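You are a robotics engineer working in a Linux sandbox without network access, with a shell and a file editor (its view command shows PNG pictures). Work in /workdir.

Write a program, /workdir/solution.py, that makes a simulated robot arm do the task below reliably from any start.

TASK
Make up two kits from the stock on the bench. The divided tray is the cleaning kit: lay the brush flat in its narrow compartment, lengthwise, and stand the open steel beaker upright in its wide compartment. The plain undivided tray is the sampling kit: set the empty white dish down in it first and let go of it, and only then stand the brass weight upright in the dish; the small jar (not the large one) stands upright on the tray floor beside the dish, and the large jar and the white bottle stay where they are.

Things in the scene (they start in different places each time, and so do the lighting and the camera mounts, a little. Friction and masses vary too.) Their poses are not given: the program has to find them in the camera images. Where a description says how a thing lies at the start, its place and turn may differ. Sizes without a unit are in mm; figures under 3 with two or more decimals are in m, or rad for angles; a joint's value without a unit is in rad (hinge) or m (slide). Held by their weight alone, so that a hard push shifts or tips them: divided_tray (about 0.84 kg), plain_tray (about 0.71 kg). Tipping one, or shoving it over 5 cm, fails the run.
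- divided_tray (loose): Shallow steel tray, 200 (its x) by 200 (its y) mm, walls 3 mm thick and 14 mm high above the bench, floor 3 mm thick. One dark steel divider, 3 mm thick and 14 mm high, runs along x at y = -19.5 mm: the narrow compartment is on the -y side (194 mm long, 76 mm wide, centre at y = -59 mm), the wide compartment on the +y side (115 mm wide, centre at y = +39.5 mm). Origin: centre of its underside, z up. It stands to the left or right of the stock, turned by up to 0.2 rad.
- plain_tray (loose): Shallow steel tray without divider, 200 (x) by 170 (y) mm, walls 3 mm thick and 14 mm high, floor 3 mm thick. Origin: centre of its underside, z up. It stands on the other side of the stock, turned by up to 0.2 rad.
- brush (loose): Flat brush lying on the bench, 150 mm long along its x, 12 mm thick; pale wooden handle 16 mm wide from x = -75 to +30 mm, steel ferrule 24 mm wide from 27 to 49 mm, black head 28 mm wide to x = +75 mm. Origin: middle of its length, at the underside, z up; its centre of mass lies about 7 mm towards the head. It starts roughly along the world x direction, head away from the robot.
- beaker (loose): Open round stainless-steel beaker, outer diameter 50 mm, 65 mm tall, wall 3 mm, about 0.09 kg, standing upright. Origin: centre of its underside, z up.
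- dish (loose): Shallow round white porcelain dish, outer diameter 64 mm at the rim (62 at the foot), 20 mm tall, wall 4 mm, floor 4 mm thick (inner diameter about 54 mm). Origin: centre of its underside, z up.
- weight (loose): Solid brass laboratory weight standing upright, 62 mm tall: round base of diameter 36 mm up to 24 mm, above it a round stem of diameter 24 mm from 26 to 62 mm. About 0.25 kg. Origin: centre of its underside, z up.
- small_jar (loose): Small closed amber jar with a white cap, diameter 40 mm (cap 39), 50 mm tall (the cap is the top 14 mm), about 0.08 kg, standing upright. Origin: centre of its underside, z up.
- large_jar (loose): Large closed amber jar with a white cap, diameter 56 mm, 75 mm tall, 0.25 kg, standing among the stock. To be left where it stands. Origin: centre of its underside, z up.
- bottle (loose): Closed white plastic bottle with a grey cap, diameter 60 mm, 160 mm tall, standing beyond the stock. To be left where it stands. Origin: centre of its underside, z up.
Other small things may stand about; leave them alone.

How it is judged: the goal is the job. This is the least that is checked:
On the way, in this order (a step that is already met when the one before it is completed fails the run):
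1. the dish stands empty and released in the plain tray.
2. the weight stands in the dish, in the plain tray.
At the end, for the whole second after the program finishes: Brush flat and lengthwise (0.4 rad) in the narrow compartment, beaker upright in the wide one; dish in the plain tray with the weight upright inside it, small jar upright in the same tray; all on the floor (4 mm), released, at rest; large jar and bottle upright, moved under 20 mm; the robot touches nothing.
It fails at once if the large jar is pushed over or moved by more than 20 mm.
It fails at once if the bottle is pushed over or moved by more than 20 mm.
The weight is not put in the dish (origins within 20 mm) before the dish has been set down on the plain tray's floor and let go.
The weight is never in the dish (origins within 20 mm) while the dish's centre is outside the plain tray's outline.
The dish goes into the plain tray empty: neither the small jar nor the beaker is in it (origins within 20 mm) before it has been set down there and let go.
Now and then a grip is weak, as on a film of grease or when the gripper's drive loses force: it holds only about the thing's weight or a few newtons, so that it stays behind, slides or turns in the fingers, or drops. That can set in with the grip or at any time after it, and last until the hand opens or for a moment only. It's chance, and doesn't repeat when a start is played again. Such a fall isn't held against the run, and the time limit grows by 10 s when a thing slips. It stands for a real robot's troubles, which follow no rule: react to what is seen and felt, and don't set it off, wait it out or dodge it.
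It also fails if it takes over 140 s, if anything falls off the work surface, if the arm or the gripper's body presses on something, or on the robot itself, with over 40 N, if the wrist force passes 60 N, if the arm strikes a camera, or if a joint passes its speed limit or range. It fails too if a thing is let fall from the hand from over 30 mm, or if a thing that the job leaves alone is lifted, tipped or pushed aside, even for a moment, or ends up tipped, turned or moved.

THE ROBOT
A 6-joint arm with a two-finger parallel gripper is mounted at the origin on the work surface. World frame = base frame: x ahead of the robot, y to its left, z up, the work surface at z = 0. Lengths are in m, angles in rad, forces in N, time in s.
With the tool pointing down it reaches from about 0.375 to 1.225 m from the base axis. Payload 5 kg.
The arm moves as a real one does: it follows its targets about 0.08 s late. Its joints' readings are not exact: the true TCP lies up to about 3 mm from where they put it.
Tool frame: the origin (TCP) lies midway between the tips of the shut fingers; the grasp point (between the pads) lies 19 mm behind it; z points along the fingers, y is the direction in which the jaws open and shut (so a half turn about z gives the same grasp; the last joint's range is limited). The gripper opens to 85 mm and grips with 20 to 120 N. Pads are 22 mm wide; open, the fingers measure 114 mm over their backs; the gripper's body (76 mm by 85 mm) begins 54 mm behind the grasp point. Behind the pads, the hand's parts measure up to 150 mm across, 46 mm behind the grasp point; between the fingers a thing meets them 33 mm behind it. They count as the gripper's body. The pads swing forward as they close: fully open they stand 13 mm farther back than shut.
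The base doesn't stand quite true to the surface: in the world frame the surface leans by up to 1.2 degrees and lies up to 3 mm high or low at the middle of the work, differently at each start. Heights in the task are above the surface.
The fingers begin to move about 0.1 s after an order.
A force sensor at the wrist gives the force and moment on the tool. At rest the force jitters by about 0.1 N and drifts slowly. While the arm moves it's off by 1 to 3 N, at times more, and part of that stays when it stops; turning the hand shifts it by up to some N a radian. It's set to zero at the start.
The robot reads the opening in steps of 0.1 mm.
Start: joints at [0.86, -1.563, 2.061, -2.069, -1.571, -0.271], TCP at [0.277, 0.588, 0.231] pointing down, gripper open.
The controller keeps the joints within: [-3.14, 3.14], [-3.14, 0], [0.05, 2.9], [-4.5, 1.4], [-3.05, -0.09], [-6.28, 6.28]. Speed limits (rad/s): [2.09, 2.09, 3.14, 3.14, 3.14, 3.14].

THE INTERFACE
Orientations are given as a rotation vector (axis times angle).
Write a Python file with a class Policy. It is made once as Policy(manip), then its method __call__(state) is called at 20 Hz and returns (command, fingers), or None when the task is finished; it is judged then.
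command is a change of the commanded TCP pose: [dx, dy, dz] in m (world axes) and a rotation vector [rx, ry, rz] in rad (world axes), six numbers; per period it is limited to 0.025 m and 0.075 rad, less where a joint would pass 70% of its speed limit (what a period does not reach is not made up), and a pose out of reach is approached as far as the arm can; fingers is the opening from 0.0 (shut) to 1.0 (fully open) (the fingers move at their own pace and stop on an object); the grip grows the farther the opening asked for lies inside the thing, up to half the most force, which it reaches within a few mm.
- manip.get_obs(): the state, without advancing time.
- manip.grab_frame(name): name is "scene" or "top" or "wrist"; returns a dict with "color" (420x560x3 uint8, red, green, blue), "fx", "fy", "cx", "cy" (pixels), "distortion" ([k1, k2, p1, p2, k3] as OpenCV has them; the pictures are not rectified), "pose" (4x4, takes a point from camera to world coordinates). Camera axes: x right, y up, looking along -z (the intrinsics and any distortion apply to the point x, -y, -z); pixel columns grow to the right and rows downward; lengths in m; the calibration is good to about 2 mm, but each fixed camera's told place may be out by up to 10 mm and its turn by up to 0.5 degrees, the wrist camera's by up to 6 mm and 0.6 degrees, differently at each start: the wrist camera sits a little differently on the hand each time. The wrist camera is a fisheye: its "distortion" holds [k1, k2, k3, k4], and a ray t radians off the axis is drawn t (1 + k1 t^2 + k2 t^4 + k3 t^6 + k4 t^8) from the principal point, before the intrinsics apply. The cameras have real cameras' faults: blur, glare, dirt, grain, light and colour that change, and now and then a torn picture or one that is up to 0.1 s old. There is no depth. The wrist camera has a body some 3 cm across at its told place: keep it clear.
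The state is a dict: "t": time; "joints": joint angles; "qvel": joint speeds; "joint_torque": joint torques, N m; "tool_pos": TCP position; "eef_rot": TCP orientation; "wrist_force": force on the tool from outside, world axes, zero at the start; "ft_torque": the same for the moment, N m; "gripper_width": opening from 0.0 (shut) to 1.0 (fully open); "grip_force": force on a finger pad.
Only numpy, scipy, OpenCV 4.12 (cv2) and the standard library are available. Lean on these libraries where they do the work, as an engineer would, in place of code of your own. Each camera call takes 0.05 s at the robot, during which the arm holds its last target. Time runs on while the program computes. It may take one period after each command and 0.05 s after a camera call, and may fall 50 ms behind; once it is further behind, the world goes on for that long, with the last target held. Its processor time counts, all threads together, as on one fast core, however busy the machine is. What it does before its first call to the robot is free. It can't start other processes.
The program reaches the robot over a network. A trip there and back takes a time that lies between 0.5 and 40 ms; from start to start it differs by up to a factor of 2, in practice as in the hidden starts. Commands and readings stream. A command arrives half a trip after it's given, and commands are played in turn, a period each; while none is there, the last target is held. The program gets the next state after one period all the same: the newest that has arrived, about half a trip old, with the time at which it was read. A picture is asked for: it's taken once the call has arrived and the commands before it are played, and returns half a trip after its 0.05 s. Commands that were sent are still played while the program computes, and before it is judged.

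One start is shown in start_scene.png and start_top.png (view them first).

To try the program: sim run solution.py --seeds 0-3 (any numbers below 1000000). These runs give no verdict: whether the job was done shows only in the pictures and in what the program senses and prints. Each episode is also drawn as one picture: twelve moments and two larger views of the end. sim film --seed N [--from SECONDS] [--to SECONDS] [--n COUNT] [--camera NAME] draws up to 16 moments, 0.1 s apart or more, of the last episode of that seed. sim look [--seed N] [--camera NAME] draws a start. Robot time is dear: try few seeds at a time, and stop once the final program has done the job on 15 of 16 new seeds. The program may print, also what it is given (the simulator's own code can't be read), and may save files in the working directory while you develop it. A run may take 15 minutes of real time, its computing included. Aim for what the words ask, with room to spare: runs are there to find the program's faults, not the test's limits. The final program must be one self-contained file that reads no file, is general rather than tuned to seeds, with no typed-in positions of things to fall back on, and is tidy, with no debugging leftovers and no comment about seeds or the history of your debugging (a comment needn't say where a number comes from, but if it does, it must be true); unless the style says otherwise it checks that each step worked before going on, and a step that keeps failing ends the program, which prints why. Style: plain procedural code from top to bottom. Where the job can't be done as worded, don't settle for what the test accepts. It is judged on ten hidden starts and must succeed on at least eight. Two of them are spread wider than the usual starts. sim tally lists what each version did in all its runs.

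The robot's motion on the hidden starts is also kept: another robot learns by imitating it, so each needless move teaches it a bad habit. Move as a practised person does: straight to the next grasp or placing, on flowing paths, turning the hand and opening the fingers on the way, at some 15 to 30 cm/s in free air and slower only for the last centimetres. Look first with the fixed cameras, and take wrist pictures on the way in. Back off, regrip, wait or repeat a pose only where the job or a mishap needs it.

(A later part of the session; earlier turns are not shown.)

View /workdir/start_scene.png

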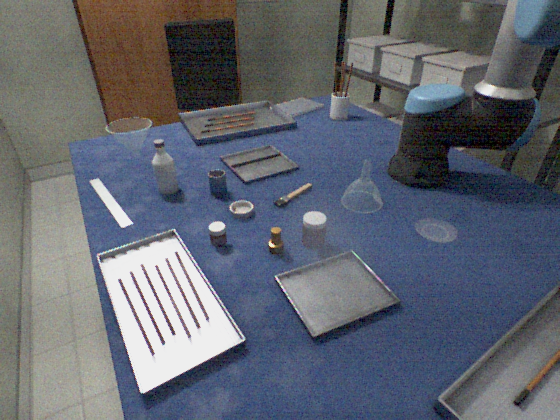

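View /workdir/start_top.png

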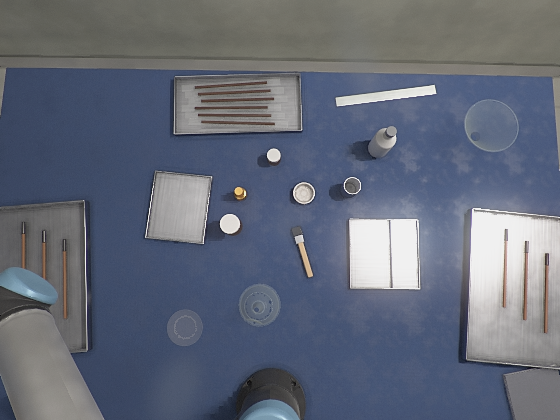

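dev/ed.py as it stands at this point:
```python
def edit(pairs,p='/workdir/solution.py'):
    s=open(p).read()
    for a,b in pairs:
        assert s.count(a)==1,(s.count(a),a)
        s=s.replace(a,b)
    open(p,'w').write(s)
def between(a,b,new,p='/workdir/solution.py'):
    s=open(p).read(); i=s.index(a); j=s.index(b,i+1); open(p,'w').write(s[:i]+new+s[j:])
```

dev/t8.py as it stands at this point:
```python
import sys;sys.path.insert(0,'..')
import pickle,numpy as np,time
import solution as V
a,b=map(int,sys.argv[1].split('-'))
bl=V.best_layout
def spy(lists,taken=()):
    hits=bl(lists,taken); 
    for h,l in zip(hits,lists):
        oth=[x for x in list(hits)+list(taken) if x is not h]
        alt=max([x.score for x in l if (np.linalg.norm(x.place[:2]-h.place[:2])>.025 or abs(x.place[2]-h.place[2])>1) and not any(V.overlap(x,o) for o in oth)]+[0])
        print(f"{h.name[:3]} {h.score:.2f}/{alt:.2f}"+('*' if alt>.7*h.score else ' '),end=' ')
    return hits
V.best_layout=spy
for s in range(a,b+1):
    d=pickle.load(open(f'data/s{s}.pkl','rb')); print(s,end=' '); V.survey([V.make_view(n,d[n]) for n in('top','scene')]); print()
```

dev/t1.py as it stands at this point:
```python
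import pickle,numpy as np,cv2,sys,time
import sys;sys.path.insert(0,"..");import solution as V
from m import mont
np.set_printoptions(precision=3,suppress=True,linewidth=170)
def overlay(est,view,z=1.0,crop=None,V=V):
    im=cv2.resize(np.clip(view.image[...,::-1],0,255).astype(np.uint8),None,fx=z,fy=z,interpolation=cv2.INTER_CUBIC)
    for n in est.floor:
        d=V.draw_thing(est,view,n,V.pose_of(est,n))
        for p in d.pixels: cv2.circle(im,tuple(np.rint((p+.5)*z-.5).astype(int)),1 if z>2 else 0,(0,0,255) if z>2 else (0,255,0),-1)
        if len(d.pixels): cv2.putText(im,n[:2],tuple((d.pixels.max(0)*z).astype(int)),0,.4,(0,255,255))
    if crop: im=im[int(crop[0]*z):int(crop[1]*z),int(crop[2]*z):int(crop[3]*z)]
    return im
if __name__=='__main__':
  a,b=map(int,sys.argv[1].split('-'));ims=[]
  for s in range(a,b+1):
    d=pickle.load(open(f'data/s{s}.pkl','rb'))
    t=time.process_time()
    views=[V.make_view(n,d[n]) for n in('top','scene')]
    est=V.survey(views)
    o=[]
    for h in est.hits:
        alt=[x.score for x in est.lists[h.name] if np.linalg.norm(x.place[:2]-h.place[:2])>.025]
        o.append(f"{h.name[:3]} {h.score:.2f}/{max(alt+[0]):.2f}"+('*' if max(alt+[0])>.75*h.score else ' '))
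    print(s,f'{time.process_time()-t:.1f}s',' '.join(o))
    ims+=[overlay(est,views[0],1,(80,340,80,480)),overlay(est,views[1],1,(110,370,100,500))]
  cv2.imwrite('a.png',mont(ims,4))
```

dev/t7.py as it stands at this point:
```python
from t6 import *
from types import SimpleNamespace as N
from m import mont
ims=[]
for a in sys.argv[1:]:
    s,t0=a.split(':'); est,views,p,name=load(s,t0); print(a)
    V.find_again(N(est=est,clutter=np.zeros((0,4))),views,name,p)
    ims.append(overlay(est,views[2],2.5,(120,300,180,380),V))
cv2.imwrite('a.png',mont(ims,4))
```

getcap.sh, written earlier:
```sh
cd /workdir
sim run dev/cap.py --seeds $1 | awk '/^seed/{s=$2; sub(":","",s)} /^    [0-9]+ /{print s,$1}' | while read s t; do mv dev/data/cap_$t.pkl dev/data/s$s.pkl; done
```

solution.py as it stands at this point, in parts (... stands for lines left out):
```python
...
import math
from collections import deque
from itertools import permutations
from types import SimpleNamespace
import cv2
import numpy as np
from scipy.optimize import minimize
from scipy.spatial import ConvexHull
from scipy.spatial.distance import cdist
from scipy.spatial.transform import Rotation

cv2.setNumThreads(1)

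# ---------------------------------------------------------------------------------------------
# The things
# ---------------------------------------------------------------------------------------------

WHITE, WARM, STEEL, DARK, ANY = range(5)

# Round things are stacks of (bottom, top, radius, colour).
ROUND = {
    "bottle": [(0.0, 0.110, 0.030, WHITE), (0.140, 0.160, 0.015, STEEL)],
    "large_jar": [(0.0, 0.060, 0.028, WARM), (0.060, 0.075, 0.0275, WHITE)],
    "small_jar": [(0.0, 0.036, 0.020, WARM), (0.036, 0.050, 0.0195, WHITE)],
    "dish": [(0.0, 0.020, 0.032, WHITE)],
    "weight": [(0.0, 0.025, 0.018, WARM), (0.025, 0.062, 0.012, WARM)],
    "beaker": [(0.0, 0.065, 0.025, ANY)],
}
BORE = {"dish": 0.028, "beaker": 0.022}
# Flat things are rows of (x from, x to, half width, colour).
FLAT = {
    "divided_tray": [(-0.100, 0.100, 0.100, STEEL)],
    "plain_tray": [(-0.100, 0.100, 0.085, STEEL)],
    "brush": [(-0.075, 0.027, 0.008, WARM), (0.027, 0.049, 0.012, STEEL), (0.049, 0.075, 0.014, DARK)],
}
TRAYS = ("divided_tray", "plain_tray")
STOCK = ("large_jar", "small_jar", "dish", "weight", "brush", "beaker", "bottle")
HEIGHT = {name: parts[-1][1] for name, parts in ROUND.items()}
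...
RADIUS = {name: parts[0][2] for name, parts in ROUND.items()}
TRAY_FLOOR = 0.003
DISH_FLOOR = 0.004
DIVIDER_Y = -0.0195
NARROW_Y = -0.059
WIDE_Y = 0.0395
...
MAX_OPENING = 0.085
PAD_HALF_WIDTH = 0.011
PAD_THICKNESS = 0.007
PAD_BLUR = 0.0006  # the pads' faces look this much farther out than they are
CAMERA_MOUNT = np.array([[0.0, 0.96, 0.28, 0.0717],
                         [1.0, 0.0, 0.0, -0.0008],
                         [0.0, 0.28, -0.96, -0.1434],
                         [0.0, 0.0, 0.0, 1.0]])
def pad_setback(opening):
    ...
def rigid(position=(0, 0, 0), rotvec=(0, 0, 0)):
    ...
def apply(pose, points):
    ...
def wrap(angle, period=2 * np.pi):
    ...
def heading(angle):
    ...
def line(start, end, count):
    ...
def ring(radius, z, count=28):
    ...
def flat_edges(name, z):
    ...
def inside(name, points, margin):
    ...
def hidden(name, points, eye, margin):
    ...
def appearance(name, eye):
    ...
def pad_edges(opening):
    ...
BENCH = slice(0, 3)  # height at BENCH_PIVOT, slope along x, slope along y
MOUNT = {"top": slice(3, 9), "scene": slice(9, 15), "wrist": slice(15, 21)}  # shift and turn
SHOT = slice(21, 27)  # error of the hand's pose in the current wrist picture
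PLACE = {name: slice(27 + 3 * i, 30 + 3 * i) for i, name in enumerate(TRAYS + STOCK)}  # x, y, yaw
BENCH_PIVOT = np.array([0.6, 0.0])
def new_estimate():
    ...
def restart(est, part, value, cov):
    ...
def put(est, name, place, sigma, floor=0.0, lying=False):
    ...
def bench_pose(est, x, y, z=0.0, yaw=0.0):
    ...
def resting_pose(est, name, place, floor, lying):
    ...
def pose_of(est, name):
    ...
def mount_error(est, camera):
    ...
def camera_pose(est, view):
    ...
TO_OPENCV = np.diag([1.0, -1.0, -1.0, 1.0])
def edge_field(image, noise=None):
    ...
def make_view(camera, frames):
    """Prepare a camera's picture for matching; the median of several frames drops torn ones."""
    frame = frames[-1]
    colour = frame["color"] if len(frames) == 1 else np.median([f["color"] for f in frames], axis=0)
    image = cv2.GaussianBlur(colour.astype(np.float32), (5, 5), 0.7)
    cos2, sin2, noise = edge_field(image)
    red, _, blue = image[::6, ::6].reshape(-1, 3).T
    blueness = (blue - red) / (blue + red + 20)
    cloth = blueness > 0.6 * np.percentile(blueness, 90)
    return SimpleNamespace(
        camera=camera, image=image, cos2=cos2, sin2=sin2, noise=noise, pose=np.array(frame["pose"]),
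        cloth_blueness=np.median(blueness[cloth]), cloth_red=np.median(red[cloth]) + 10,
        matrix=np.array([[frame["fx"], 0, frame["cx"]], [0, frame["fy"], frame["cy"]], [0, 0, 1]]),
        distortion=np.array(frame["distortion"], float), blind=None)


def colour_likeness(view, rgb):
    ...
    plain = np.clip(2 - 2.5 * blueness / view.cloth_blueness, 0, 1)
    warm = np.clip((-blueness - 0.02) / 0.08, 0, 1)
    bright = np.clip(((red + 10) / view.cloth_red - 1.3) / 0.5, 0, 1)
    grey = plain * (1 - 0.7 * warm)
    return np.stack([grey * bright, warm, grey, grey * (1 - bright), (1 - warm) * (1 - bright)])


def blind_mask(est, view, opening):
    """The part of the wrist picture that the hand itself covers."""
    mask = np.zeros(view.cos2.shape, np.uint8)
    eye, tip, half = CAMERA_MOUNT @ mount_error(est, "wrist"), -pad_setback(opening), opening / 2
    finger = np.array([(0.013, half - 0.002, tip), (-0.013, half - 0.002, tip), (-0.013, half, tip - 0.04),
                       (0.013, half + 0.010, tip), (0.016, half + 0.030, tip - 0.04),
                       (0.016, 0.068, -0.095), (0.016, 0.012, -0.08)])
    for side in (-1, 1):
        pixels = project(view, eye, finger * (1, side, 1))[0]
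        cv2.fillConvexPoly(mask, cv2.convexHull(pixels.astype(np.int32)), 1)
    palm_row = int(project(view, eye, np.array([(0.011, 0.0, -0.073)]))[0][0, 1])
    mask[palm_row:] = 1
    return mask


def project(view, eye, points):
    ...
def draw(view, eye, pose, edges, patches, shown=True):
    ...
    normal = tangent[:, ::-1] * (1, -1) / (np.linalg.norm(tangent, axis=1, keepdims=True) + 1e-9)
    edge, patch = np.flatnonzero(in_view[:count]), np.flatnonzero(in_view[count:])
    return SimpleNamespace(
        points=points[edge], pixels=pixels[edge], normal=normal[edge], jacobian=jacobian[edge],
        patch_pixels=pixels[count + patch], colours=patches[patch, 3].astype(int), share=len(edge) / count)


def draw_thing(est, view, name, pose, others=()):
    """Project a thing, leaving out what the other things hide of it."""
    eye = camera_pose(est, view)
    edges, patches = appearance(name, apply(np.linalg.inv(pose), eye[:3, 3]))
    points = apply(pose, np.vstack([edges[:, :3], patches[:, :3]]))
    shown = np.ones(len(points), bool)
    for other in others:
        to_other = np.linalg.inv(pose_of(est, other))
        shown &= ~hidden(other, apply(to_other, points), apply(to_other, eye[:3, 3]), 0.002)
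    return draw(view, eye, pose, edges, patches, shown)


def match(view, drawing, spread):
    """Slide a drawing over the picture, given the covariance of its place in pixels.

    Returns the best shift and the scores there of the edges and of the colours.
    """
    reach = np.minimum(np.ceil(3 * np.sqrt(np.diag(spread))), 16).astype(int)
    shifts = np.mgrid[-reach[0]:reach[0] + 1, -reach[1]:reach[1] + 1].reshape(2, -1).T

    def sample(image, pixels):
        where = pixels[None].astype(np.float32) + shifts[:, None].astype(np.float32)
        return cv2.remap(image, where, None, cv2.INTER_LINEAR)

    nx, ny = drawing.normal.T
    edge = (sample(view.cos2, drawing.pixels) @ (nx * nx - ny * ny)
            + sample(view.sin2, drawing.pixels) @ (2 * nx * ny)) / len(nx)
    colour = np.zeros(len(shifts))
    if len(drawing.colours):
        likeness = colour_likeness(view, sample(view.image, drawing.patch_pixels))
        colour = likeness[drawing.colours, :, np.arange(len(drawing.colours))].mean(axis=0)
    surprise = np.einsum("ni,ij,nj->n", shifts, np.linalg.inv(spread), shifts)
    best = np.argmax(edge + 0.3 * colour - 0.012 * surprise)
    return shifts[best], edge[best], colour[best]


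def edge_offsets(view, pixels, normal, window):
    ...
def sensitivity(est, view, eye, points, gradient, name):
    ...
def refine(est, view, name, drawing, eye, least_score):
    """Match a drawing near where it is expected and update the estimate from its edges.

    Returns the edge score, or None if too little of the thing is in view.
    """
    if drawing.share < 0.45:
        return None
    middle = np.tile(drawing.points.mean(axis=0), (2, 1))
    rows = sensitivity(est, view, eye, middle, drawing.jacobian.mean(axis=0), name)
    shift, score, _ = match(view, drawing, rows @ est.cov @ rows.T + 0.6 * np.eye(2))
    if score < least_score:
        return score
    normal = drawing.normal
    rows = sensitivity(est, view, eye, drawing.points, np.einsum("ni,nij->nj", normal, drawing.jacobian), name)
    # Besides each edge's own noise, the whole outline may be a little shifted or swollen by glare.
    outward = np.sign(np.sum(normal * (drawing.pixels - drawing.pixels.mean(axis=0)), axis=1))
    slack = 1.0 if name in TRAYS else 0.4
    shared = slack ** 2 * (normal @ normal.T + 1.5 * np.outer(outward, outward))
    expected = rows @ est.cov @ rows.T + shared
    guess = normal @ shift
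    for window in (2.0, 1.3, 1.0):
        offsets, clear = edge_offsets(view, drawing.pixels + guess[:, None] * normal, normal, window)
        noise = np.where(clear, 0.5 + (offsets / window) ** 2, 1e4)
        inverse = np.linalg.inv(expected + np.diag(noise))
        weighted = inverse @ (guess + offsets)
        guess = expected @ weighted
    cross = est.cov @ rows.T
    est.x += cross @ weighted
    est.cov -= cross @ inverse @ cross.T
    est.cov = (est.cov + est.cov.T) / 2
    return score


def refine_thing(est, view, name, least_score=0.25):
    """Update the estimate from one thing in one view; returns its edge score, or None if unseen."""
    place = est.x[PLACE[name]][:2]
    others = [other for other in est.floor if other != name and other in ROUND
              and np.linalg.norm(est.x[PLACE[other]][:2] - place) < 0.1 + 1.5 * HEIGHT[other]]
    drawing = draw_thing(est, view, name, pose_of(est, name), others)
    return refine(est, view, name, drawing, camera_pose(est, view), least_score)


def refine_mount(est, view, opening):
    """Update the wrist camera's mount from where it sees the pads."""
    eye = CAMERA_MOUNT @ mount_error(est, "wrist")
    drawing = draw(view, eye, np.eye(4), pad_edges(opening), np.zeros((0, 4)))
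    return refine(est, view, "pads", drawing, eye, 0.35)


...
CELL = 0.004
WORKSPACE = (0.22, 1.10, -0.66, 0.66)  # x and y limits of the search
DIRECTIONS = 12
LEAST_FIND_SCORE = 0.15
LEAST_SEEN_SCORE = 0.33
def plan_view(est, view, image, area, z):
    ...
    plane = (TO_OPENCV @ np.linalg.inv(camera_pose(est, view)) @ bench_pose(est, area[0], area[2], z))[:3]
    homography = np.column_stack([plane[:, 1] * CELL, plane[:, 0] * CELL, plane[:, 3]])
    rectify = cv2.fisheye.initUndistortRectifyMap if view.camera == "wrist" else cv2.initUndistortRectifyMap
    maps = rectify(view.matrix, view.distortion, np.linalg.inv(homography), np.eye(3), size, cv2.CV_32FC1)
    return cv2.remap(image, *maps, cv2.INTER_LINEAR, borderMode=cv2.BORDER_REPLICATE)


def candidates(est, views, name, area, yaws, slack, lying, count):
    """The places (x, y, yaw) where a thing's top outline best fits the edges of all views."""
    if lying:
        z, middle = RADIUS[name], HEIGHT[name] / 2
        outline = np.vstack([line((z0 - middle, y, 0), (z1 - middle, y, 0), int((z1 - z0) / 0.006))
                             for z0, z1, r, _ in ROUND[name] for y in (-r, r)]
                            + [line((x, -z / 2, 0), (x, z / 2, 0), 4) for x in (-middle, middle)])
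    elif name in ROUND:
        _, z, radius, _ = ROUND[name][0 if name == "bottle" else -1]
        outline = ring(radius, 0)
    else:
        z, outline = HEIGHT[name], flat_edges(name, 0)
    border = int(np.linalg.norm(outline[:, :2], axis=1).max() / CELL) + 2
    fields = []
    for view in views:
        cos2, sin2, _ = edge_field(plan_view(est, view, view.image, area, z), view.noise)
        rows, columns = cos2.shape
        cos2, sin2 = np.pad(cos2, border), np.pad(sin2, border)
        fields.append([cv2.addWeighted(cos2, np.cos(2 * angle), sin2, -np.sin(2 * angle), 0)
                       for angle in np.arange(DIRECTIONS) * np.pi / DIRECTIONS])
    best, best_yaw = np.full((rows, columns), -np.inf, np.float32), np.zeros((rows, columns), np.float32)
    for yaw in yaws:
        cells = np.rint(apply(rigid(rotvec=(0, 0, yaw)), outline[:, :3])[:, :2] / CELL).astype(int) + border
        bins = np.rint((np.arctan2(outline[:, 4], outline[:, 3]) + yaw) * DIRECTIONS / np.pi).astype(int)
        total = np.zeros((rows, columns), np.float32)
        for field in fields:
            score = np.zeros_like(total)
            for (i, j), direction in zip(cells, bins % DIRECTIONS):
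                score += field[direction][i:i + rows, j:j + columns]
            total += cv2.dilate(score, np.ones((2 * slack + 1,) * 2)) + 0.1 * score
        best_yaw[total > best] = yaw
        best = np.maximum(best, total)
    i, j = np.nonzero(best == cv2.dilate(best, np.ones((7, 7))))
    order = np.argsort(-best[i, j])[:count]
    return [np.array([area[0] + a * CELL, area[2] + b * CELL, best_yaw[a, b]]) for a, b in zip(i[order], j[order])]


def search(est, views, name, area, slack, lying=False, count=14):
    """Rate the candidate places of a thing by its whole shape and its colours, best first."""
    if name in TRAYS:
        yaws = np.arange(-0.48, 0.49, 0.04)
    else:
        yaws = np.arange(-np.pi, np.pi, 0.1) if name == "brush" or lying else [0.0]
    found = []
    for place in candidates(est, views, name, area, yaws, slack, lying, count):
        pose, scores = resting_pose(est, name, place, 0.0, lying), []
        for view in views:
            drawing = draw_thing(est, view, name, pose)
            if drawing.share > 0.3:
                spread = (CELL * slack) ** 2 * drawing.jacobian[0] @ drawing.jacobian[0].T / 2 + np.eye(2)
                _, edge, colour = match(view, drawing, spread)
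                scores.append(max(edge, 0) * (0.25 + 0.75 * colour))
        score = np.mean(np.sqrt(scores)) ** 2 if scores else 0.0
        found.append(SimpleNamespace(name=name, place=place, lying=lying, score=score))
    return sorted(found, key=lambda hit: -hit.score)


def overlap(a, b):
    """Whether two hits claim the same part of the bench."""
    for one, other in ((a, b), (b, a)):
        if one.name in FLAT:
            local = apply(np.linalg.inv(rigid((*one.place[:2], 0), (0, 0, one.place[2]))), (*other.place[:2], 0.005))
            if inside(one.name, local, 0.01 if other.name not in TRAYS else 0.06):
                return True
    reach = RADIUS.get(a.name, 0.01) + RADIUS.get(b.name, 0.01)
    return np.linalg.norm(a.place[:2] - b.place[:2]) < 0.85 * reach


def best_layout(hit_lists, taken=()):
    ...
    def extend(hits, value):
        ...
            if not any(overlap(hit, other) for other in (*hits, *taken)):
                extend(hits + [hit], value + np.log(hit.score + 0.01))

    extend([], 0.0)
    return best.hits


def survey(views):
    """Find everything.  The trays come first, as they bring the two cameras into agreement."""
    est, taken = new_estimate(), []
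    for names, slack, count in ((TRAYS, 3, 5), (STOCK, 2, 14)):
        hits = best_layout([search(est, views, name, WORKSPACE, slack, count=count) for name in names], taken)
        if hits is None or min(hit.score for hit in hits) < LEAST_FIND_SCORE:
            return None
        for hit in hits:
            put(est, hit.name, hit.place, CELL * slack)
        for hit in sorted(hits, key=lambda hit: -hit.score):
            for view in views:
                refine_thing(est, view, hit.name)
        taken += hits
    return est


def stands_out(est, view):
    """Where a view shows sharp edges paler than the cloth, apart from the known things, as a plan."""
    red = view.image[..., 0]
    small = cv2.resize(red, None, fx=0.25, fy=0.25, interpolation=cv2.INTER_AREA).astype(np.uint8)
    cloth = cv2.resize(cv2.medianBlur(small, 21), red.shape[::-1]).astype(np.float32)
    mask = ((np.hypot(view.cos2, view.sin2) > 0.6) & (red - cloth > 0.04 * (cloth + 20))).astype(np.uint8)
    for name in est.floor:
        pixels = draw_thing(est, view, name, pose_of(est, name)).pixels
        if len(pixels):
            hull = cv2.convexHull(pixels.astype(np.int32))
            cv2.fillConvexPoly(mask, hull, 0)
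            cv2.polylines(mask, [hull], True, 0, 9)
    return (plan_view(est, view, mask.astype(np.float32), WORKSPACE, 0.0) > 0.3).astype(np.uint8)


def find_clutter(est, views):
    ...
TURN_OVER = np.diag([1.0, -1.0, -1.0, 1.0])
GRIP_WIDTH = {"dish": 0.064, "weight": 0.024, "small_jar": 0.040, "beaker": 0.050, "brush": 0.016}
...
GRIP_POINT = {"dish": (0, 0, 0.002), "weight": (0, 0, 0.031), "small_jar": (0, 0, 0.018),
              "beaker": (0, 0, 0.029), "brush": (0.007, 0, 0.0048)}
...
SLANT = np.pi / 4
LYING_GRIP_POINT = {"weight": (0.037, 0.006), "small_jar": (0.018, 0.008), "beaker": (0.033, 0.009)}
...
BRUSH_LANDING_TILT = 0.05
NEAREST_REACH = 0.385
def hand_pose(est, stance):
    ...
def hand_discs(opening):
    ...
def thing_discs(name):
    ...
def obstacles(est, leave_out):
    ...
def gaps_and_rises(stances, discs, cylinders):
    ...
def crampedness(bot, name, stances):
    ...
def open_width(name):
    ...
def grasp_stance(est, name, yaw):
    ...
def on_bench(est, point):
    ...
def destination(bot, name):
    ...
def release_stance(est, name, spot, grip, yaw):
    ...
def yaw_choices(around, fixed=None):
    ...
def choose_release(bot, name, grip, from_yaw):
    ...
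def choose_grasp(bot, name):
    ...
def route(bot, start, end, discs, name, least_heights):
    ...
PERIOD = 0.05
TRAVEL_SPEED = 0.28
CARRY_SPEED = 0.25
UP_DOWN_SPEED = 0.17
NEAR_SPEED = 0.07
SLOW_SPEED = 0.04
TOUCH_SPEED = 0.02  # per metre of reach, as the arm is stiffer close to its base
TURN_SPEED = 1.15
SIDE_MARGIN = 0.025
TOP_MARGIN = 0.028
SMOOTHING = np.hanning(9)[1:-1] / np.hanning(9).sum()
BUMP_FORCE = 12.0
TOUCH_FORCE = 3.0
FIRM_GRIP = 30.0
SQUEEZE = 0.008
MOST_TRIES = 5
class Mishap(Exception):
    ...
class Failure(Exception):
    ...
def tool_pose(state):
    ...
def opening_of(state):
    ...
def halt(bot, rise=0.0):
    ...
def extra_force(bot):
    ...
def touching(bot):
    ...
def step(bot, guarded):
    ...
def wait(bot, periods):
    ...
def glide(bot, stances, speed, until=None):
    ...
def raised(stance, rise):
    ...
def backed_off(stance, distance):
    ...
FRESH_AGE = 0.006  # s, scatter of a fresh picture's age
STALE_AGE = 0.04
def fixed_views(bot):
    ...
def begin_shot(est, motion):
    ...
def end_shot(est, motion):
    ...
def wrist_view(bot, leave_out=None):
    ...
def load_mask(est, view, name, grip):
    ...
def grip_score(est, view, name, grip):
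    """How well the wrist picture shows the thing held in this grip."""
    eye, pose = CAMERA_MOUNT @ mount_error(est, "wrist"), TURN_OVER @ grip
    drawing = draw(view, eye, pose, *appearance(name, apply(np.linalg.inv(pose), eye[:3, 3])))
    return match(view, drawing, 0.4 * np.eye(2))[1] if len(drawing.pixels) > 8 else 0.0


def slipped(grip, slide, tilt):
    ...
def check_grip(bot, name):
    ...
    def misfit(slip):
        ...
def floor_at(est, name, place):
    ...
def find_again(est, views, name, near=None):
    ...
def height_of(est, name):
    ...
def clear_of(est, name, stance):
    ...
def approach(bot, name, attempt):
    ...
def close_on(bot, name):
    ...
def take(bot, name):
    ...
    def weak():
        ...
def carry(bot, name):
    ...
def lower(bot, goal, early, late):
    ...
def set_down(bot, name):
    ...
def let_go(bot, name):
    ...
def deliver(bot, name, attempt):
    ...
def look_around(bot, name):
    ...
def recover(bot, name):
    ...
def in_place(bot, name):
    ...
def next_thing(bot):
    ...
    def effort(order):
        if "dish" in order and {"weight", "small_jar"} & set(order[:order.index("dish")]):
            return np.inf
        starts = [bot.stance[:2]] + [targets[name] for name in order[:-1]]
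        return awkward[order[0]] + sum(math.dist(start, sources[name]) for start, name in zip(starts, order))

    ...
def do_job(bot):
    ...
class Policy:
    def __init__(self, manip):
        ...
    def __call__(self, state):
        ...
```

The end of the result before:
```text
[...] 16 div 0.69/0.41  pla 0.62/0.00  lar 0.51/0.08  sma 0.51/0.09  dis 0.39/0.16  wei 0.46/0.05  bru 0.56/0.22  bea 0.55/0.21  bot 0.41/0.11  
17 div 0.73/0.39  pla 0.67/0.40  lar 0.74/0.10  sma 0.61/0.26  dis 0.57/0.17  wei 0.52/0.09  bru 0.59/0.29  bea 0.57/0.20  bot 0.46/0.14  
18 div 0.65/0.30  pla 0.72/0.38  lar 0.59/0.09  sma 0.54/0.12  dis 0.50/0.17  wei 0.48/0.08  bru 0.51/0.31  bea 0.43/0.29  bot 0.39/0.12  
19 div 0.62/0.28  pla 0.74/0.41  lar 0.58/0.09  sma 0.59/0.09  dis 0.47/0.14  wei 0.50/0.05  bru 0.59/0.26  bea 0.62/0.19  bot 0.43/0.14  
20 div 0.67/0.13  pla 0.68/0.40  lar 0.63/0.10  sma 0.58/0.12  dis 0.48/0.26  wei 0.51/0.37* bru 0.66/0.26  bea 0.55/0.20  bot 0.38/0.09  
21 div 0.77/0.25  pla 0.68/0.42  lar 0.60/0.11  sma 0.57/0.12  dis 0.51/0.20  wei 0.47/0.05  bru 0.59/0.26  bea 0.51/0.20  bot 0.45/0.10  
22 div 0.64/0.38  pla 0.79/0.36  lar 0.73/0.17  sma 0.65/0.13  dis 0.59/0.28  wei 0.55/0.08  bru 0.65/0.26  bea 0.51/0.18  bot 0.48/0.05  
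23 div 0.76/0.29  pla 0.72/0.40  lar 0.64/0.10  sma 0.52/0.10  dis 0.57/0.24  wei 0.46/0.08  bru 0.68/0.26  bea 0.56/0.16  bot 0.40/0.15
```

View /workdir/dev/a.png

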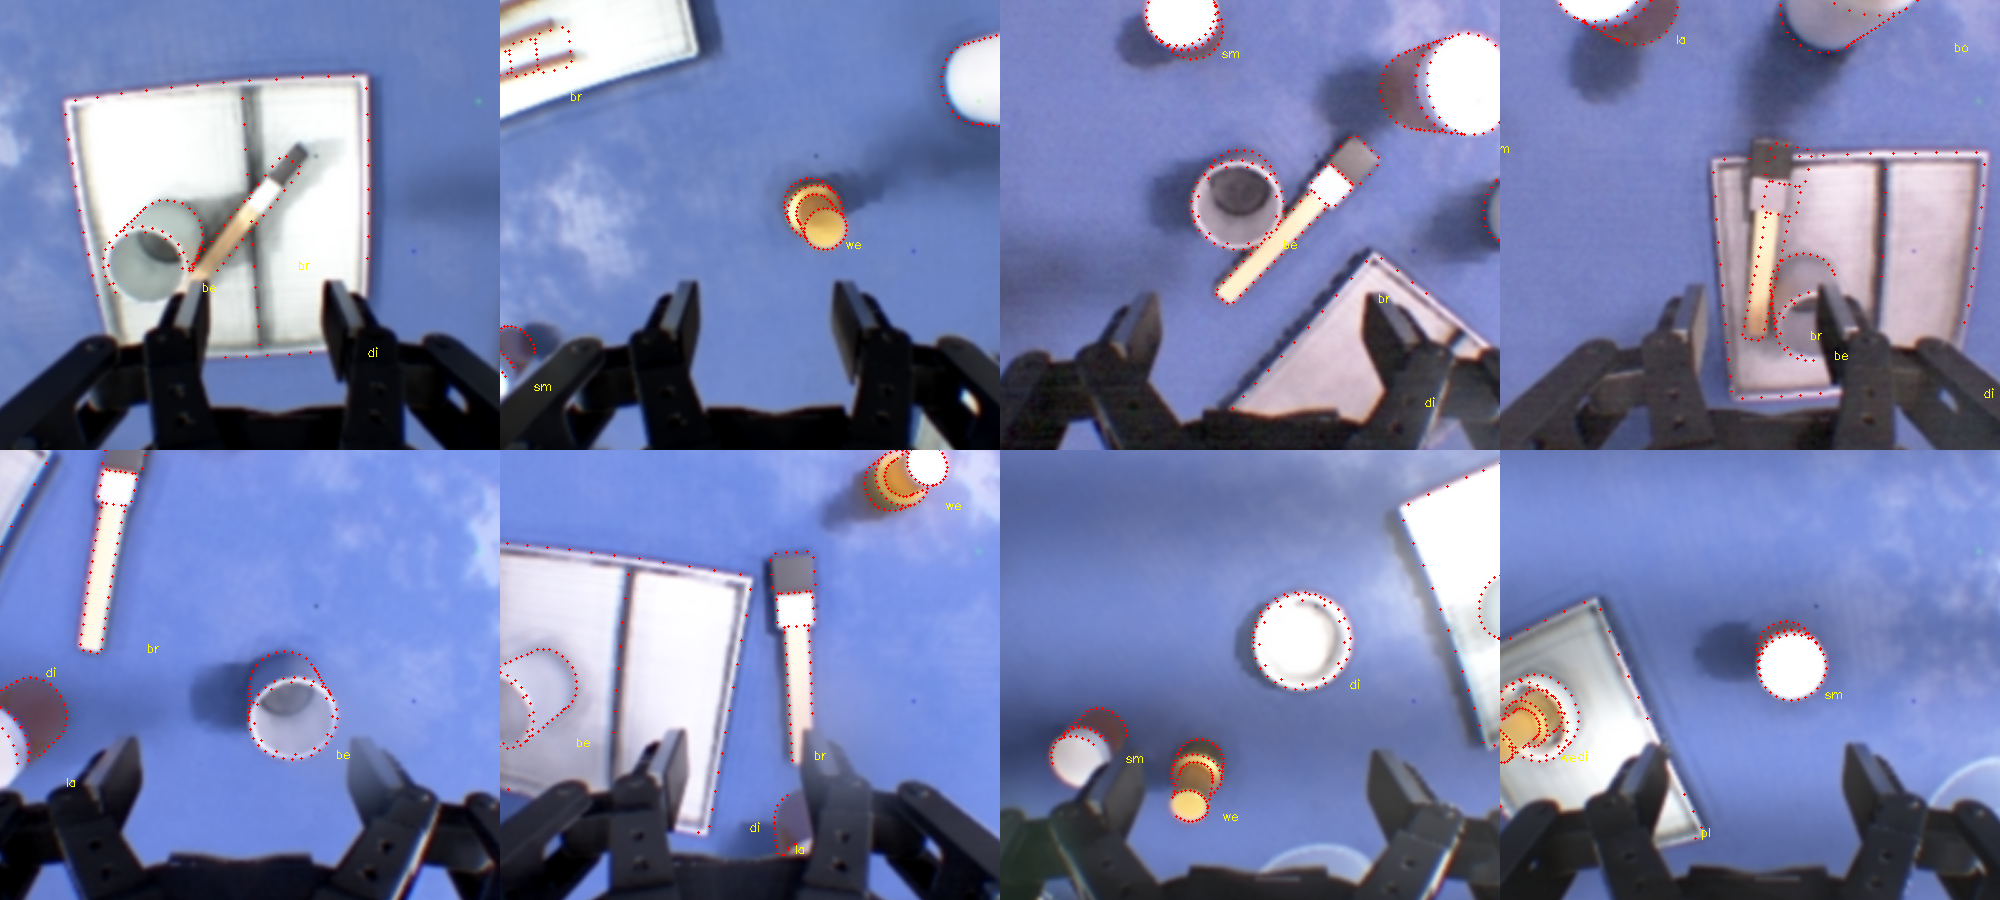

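```bash
cd /workdir/dev; python3 - <<'E'
from ed import *
edit([('''    edge = (sample(view.cos2, drawing.pixels) @ (nx * nx - ny * ny)
            + sample(view.sin2, drawing.pixels) @ (2 * nx * ny)) / len(nx)
''','''    edges = sample(view.cos2, drawing.pixels) * (nx * nx - ny * ny) + sample(view.sin2, drawing.pixels) * 2 * nx * ny
'''),
("best = np.argmax(edge + 0.3 * colour - 0.012 * surprise)\n    return shifts[best], edge[best], colour[best]","best = np.argmax(edges.mean(axis=1) + 0.3 * colour - 0.012 * surprise)\n    return shifts[best], edges[best], colour[best]"),
("Returns the best shift and the scores there of the edges and of the colours.","Returns the best shift and the scores there: one for each edge point, and one for the colours."),
("    shift, score, _ = match(view, drawing, rows @ est.cov @ rows.T + 0.6 * np.eye(2))\n","    shift, edges, _ = match(view, drawing, rows @ est.cov @ rows.T + 0.6 * np.eye(2))\n    score = edges.mean()\n"),
('''                _, edge, colour = match(view, drawing, spread)
                scores.append(max(edge, 0) * (0.25 + 0.75 * colour))
''','''                _, edges, colour = match(view, drawing, spread)
                if name in TRAYS:
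                    # Part of a larger tray fits three sides, so the worse points count the most.
                    edges = np.sort(edges)[:2 * len(edges) // 3]
                scores.append(max(edges.mean(), 0) * (0.25 + 0.75 * colour))
'''),
("0.4 * np.eye(2))[1] if","0.4 * np.eye(2))[1].mean() if"),
('''        return awkward[order[0]] + sum(math.dist(start, sources[name]) for start, name in zip(starts, order))
''','''        way = sum(math.dist(start, sources[name]) for start, name in zip(starts, order))
        # A beaker that is already in the tray has to be climbed over with the brush.
        climb = 0.15 * ("beaker" in order and "brush" in order[order.index("beaker"):])
        return awkward[order[0]] + way + climb
'''),
])
E
bash getcap.sh 24-71; OMP_NUM_THREADS=1 python3 t8.py 0-71 > /tmp/t8; grep '\*' /tmp/t8; awk '{print $3,$5}' /tmp/t8 | head -80 | tr '\n' '|'; awk 'NF!=19 && !/\*/' /tmp/t8
```

```text
12 div 0.65/0.24  pla 0.70/0.00  lar 0.53/0.09  sma 0.54/0.12  dis 0.33/0.24* wei 0.37/0.06  bru 0.60/0.25  bea 0.59/0.16  bot 0.41/0.05  
20 div 0.56/0.02  pla 0.57/0.13  lar 0.63/0.10  sma 0.58/0.12  dis 0.48/0.26  wei 0.51/0.37* bru 0.66/0.26  bea 0.55/0.20  bot 0.38/0.09  
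29 div 0.56/0.09  pla 0.51/0.06  lar 0.62/0.11  sma 0.57/0.31  dis 0.34/0.28* wei 0.47/0.11  bru 0.49/0.26  bea 0.50/0.14  bot 0.34/0.07  
34 div 0.46/0.24  pla 0.42/0.11  lar 0.54/0.13  sma 0.55/0.09  dis 0.41/0.18  wei 0.51/0.16  bru 0.51/0.30  bea 0.31/0.23* bot 0.29/0.09  
48 div 0.60/0.05  pla 0.41/0.07  lar 0.51/0.12  sma 0.47/0.27  dis 0.39/0.30* wei 0.43/0.08  bru 0.44/0.25  bea 0.36/0.17  bot 0.38/0.09  
51 div 0.47/0.15  pla 0.47/0.10  lar 0.37/0.07  sma 0.41/0.13  dis 0.20/0.17* wei 0.40/0.08  bru 0.51/0.29  bea 0.33/0.23* bot 0.30/0.08  
52 div 0.61/0.60* pla 0.67/0.09  lar 0.52/0.13  sma 0.50/0.16  dis 0.41/0.28  wei 0.55/0.10  bru 0.47/0.21  bea 0.49/0.22  bot 0.36/0.08  
58 div 0.58/0.15  pla 0.59/0.17  lar 0.64/0.08  sma 0.58/0.12  dis 0.34/0.25* wei 0.49/0.06  bru 0.56/0.24  bea 0.57/0.14  bot 0.45/0.10  
0.64/0.02 0.59/0.20|0.53/0.09 0.70/0.16|0.66/0.04 0.41/0.16|0.58/0.19 0.64/0.13|0.58/0.09 0.56/0.29|0.50/0.04 0.62/0.11|0.63/0.06 0.51/0.00|0.68/0.31 0.65/0.00|0.60/0.13 0.57/0.19|0.55/0.25 0.67/0.00|0.59/0.07 0.51/0.18|0.68/0.04 0.43/0.17|0.65/0.24 0.70/0.00|0.54/0.12 0.71/0.12|0.53/0.00 0.69/0.05|0.61/0.21 0.60/0.12|0.57/0.21 0.50/0.00|0.63/0.23 0.57/0.15|0.55/0.15 0.64/0.16|0.50/0.10 0.64/0.16|0.56/0.02 0.57/0.13|0.70/0.03 0.59/0.18|0.50/0.16 0.71/0.12|0.68/0.07 0.63/0.23|0.49/0.06 0.72/0.11|0.64/0.10 0.60/0.07|0.70/0.06 0.64/0.17|0.56/0.07 0.67/0.16|0.68/0.16 0.52/0.12|0.56/0.09 0.51/0.06|0.62/0.06 0.65/0.10|0.58/0.09 0.67/0.09|0.59/0.25 0.59/0.00|0.53/0.10 0.56/0.15|0.46/0.24 0.42/0.11|0.59/0.07 0.59/0.06|0.67/0.24 0.54/0.13|0.49/0.16 0.53/0.11|0.68/0.08 0.62/0.14|0.53/0.02 0.61/0.09|0.55/0.19 0.59/0.10|0.61/0.20 0.65/0.13|0.66/0.08 0.58/0.06|0.50/0.08 0.50/0.20|0.61/0.02 0.53/0.16|0.63/0.05 0.49/0.04|0.58/0.02 0.49/0.03|0.71/0.08 0.60/0.13|0.60/0.05 0.41/0.07|0.63/0.01 0.46/0.00|0.60/0.11 0.62/0.21|0.47/0.15 0.47/0.10|0.61/0.60* 0.67/0.09|0.56/0.22 0.66/0.20|0.53/0.17 0.69/0.09|0.61/0.21 0.55/0.00|0.60/0.06 0.50/0.18|0.51/0.10 0.63/0.16|0.58/0.15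 0.59/0.17|0.59/0.24 0.58/0.11|0.63/0.09 0.64/0.15|0.71/0.16 0.71/0.10|0.55/0.23 0.62/0.11|0.58/0.13 0.70/0.09|0.60/0.10 0.63/0.03|0.56/0.19 0.51/0.21|0.54/0.15 0.54/0.00|0.56/0.07 0.58/0.11|0.71/0.06 0.64/0.14|0.52/0.13 0.50/0.05|0.55/0.19 0.55/0.11|0.76/0.03 0.55/0.14|
```

```bash
cd /workdir/dev; cat > t9.py <<'E'
from t1 import *
ims=[]
for s in sys.argv[1:]:
    d=pickle.load(open(f'data/s{s}.pkl','rb')); views=[V.make_view(n,d[n]) for n in('top','scene')]; est=V.survey(views)
    ims+=[overlay(est,views[0],1.2,(80,340,70,490)),overlay(est,views[1],1.2,(110,370,100,520))]
    if s=='52':
        for h in V.search(V.new_estimate(),views,'divided_tray',V.WORKSPACE,3,count=5): print(h.place,h.score)
    if s in('51','48','29'):
        for h in V.search(est,views,'dish',V.WORKSPACE,2)[:5]: print(s,h.place,h.score)
cv2.imwrite('a.png',mont(ims,4))
E
python3 t9.py 29 34 48 51 52 58 20 12; python3 - <<'E'
import sys;sys.path.insert(0,'..')
import pickle,numpy as np,solution as V
P={n:[] for n in V.PLACE}
for s in range(72):
    d=pickle.load(open(f'data/s{s}.pkl','rb')); est=V.survey([V.make_view(n,d[n]) for n in('top','scene')])
    for n in P: P[n].append(est.x[V.PLACE[n]])
for n in P: a=np.array(P[n]); print(n,a.min(0).round(2),a.max(0).round(2),np.hypot(a[:,0],a[:,1]).min().round(3))
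E
```

View /workdir/dev/a.png

```text
29 [ 0.54 -0.14  0.  ] 0.3443457202788758
29 [ 0.664 -0.088  0.   ] 0.2773011568684349
29 [0.512 0.316 0.   ] 0.24160322908031467
29 [0.644 0.304 0.   ] 0.22553910438697025
29 [ 0.7   -0.016  0.   ] 0.20210631769856216
48 [0.404 0.212 0.   ] 0.4041687091763301
48 [0.668 0.128 0.   ] 0.3025617020930214
48 [ 0.756 -0.264  0.   ] 0.24112511075824994
48 [0.508 0.336 0.   ] 0.23974185266226072
48 [0.636 0.344 0.   ] 0.19641112728722543
51 [ 0.736 -0.252  0.   ] 0.2641451108162016
51 [0.596 0.056 0.   ] 0.19344444956936205
51 [0.788 0.268 0.   ] 0.18158141541773554
51 [ 0.656 -0.068  0.   ] 0.16335775067645997
51 [0.492 0.444 0.   ] 0.14973959775135176
[ 0.572 -0.28  -0.2  ] 0.6087828892980562
[ 0.576 -0.248 -0.2  ] 0.6046926826832578
[ 0.592 -0.172 -0.2  ] 0.23906595546219886
[ 0.52  0.22 -0.2 ] 0.18514420115628547
[ 0.536  0.248 -0.2  ] 0.178637133535825
divided_tray [ 0.36 -0.43 -0.2 ] [0.62 0.42 0.19] 0.462
plain_tray [ 0.36 -0.44 -0.21] [0.61 0.42 0.2 ] 0.447
large_jar [ 0.33 -0.26  0.  ] [0.71 0.2  0.  ] 0.357
small_jar [ 0.38 -0.25  0.  ] [0.71 0.26 0.  ] 0.43
dish [ 0.35 -0.27  0.  ] [0.71 0.25 0.  ] 0.423
weight [ 0.36 -0.25  0.  ] [0.72 0.27 0.  ] 0.422
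brush [ 0.38 -0.26 -0.83] [0.68 0.25 0.85] 0.42
beaker [ 0.38 -0.25  0.  ] [0.72 0.26 0.  ] 0.422
bottle [ 0.68 -0.31  0.  ] [ 0.84 -0.21  0.  ] 0.709
```

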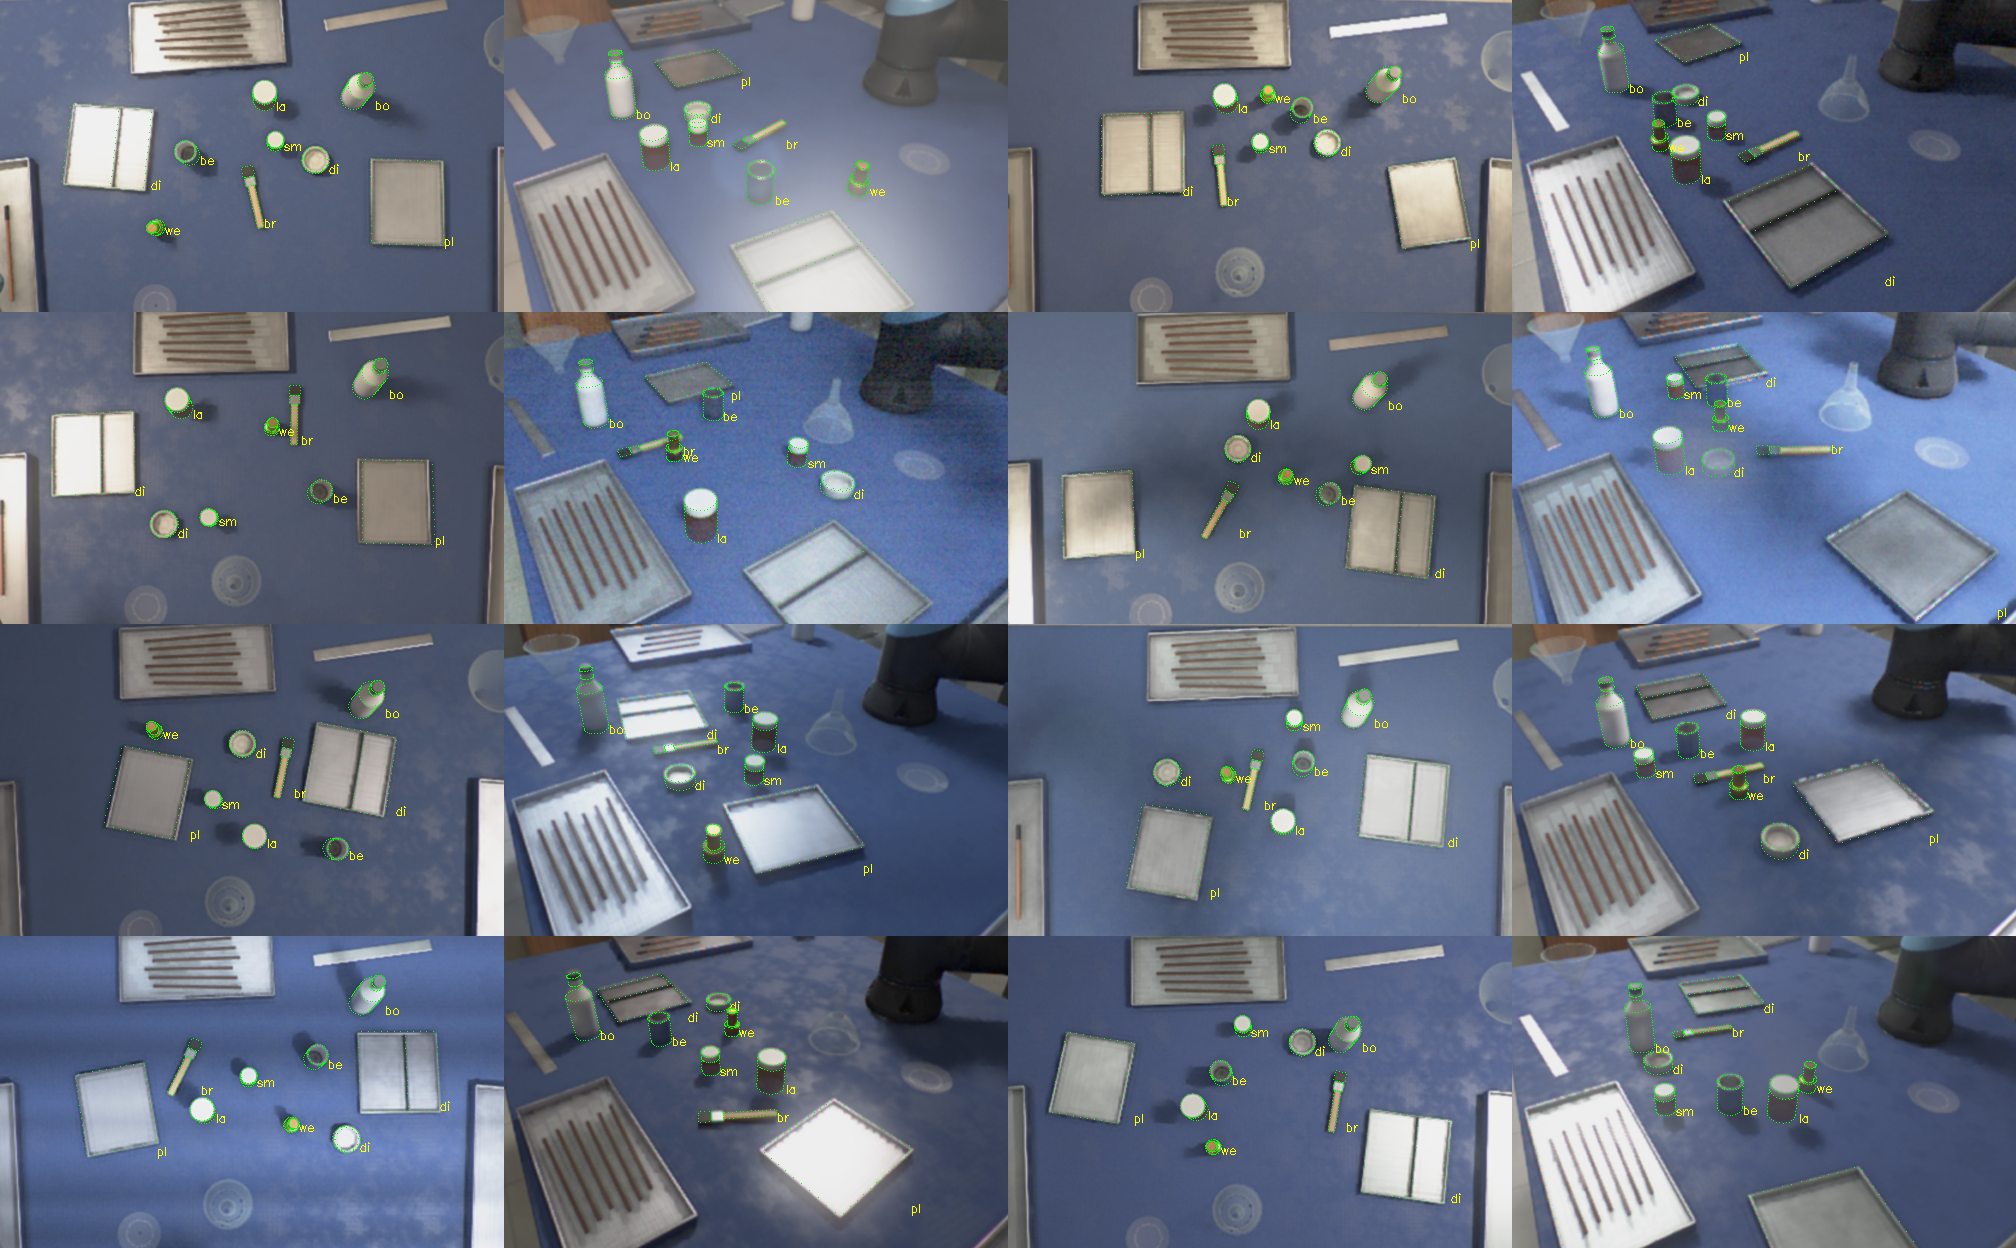

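```bash
cd /workdir/dev; python3 - <<'E'
from ed import *
between("def search(","def overlap",'''def rate(est, views, hit, slack, occluded=False):
    """Score a hit by the thing's whole shape and its colours in all views."""
    pose, scores = resting_pose(est, hit.name, hit.place, 0.0, hit.lying), []
    for view in views:
        drawing = draw_thing(est, view, hit.name, pose, occluded)
        if drawing.share > 0.3:
            spread = (CELL * slack) ** 2 * drawing.jacobian[0] @ drawing.jacobian[0].T / 2 + np.eye(2)
            _, edges, colour = match(view, drawing, spread)
            if hit.name in TRAYS:
                # Part of a larger tray fits three sides, so the worse points count the most.
                edges = np.sort(edges)[:2 * len(edges) // 3]
            scores.append(max(edges.mean(), 0) * (0.25 + 0.75 * colour))
    hit.score = np.mean(np.sqrt(scores)) ** 2 if scores else 0.0
    return hit.score


def search(est, views, name, area, slack, lying=False, occluded=False):
    """The likely places of a thing, best first.  The views may disagree by `slack` cells either way."""
    if name in TRAYS:
        yaws = np.arange(-0.52, 0.53, 0.04)
    else:
        yaws = np.arange(-np.pi, np.pi, 0.1) if name == "brush" or lying else [0.0]
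    hits = [SimpleNamespace(name=name, place=place, lying=lying)
            for place in candidates(est, views, name, area, yaws, slack, lying)]
    return sorted(hits, key=lambda hit: -rate(est, views, hit, slack, occluded))


''')
between("def survey(","def stands_out",'''def balance_white(est, view):
    """Take the light's tint from the floors of the steel trays."""
    points = np.vstack([apply(pose_of(est, tray), ring(0.06, 0.0)[:, :3]) for tray in TRAYS])
    pixels, _, shown = project(view, camera_pose(est, view), points)
    column, row = pixels[shown].astype(int).T
    steel = view.image[row, column]
    steel = steel[steel.max(axis=1) < 240]
    if len(steel) > 8:
        view.tint = np.median(blueness(steel))


def survey(views):
    """Find everything, or return None.  The trays come first, as they bring the two cameras into agreement."""
    est = new_estimate()
    trays = best_layout([search(est, views, name, WORKSPACE, 4) for name in TRAYS])
    if not enter(est, views, trays, 0.015):
        return None
    for view in views:
        balance_white(est, view)
    hit_lists = [search(est, views, name, WORKSPACE, 2) for name in STOCK]
    # A first layout tells what hides what; the hits are then judged by what can be seen of them.
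    for hit in best_layout(hit_lists, trays) or ():
        put(est, hit.name, hit.place, 0.008)
    hit_lists = [sorted(hits[:8], key=lambda hit: -rate(est, views, hit, 2, occluded=True)) for hits in hit_lists]
    return est if enter(est, views, best_layout(hit_lists, trays), 0.008) else None


def enter(est, views, hits, sigma):
    """Put the hits into the estimate and refine them, provided that all are convincing."""
    if hits is None or min(hit.score for hit in hits) < LEAST_FIND_SCORE:
        return False
    for hit in hits:
        put(est, hit.name, hit.place, sigma)
    for hit in sorted(hits, key=lambda hit: -hit.score):
        for view in views:
            refine_thing(est, view, hit.name, 0.25)
    return True


''')
between("def draw_thing(","def match",'''def draw_thing(est, view, name, pose, occluded=False):
    """Project a thing, if need be leaving out what the round things near it hide."""
    eye = camera_pose(est, view)
    edges, patches = appearance(name, apply(np.linalg.inv(pose), eye[:3, 3]))
    points = apply(pose, np.vstack([edges[:, :3], patches[:, :3]]))
    shown = np.ones(len(points), bool)
    for other in (ROUND.keys() & est.floor.keys()) - {name} if occluded else ():
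        if math.dist(est.x[PLACE[other]][:2], pose[:2, 3]) < 0.1 + 1.5 * HEIGHT[other]:
            to_other = np.linalg.inv(pose_of(est, other))
            shown &= ~hidden(other, apply(to_other, points), apply(to_other, eye[:3, 3]), 0.002)
    return draw(view, eye, pose, edges, patches, shown)


''')
between("def refine_thing(","def refine_mount",'''def refine_thing(est, view, name, least_score):
    """Update the estimate from one thing in one view; returns its edge score, or None if unseen."""
    drawing = draw_thing(est, view, name, pose_of(est, name), occluded=True)
    return refine(est, view, name, drawing, camera_pose(est, view), least_score)


''')
between("    red, _, blue = image[::6","def blind_mask",'''    samples = image[::6, ::6].reshape(-1, 3)
    cloth = samples[blueness(samples) > 0.6 * np.percentile(blueness(samples), 90)]
    return SimpleNamespace(
        camera=camera, image=image, cos2=cos2, sin2=sin2, noise=noise, pose=np.array(frame["pose"]),
        cloth_blueness=np.median(blueness(cloth)), cloth_red=np.median(cloth[:, 0]) + 10, tint=0.0,
        matrix=np.array([[frame["fx"], 0, frame["cx"]], [0, frame["fy"], frame["cy"]], [0, 0, 1]]),
        distortion=np.array(frame["distortion"], float), blind=None)


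def blueness(rgb):
    return (rgb[..., 2] - rgb[..., 0]) / (rgb[..., 2] + rgb[..., 0] + 20)


def colour_likeness(view, rgb):
    """How well pixels pass for each of the colours, from 0 to 1, measured against the blue cloth."""
    # The tint is gone where the picture is burnt out.
    blue = blueness(rgb) - view.tint * np.clip((255 - rgb[..., 1]) / 40, 0, 1)
    plain = np.clip(2 - 2.5 * blue / max(view.cloth_blueness - view.tint, 0.05), 0, 1)
    warm = np.clip((-blue - 0.02) / 0.08, 0, 1)
    bright = np.clip(((rgb[..., 0] + 10) / view.cloth_red - 1.3) / 0.5, 0, 1)
    grey = plain * (1 - 0.7 * warm)
    return np.stack([grey * bright, warm, grey, grey * (1 - bright), (1 - warm) * (1 - bright)])


''')
edit([("slack, lying, count):","slack, lying):"),("np.argsort(-best[i, j])[:count]","np.argsort(-best[i, j])[:6 if name in TRAYS else 14]"),
("search(est, looks, name, area, 1, lying)","search(est, looks, name, area, 1, lying, True)"),
("WHITE, WARM, STEEL, DARK, ANY = range(5)","WHITE, WARM, STEEL, DARK, MIRROR = range(5)"),("0.025, ANY)]","0.025, MIRROR)]")])
E
OMP_NUM_THREADS=1 python3 t8.py 0-71 > /tmp/t8; python3 - <<'E'
import re,numpy as np
R=[]
for l in open('/tmp/t8'):
    m=re.findall(r'(\w{3}) ([\d.]+)/([\d.]+)',l); a=np.array([[float(x[1]),float(x[2])] for x in m]); R.append(np.vstack([a[:2],a[9:]])); N=[x[0] for x in m[:2]+m[9:]]
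R=np.array(R)
for i,n in enumerate(N):
    r=R[:,i,1]/R[:,i,0]; o=np.argsort(-r)[:4]; print(n,'min',R[:,i,0].min(),[(int(k),R[k,i].tolist()) for k in o])
E
python3 t7.py 13:25 14:18 14:30 15:12 15:24 16:19 16:39
```

```text
div min 0.47 [(52, [0.6, 0.6]), (27, [0.56, 0.51]), (3, [0.58, 0.52]), (34, [0.47, 0.31])]
pla min 0.41 [(16, [0.56, 0.43]), (4, [0.55, 0.25]), (66, [0.54, 0.23]), (65, [0.51, 0.21])]
lar min 0.52 [(40, [0.74, 0.24]), (14, [0.57, 0.18]), (71, [0.66, 0.2]), (22, [0.74, 0.2])]
sma min 0.46 [(63, [0.78, 0.38]), (29, [0.67, 0.32]), (13, [0.59, 0.28]), (2, [0.72, 0.34])]
dis min 0.3 [(51, [0.3, 0.24]), (12, [0.33, 0.25]), (29, [0.47, 0.35]), (59, [0.55, 0.37])]
wei min 0.36 [(20, [0.5, 0.37]), (60, [0.61, 0.31]), (49, [0.51, 0.19]), (37, [0.49, 0.18])]
bru min 0.44 [(41, [0.68, 0.56]), (18, [0.48, 0.32]), (11, [0.44, 0.29]), (5, [0.51, 0.32])]
bea min 0.36 [(18, [0.43, 0.28]), (47, [0.47, 0.28]), (37, [0.51, 0.29]), (0, [0.36, 0.2])]
bot min 0.34 [(35, [0.43, 0.19]), (4, [0.38, 0.14]), (23, [0.39, 0.14]), (18, [0.39, 0.14])]
13:25
search weight 2 [([0.667, -0.132, 0.0], False, 0.61), ([0.663, -0.152, -1.942], True, 0.21), ([0.663, -0.128, -1.942], True, 0.2)]
14:18
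search beaker 2 [([0.575, -0.128, 0.0], False, 0.41), ([0.599, -0.276, -1.442], True, 0.3), ([0.567, -0.132, -1.942], True, 0.21)]
14:30
search brush 2 [([0.55, -0.273, -0.042], False, 0.45), ([0.498, -0.277, -3.142], False, 0.38), ([0.55, -0.349, -3.042], False, 0.32)]
15:12
search beaker 2 [([0.435, -0.04, 0.0], False, 0.6), ([0.427, -0.052, -2.142], True, 0.3), ([0.407, -0.084, 0.958], True, 0.19)]
15:24
search brush 2 [([0.466, 0.139, 0.058], False, 0.64), ([0.418, 0.135, -3.042], False, 0.4), ([0.358, 0.215, 2.958], False, 0.2)]
16:19
search dish 2 [([0.484, -0.064, 0.0], False, 0.45), ([0.496, -0.18, 0.0], False, 0.2), ([0.464, 0.056, 0.0], False, 0.13)]
16:39
search small_jar 2 [([0.451, 0.189, 0.0], False, 0.52), ([0.451, 0.189, 0.758], True, 0.09), ([0.475, 0.217, 0.0], False, 0.08)]
```

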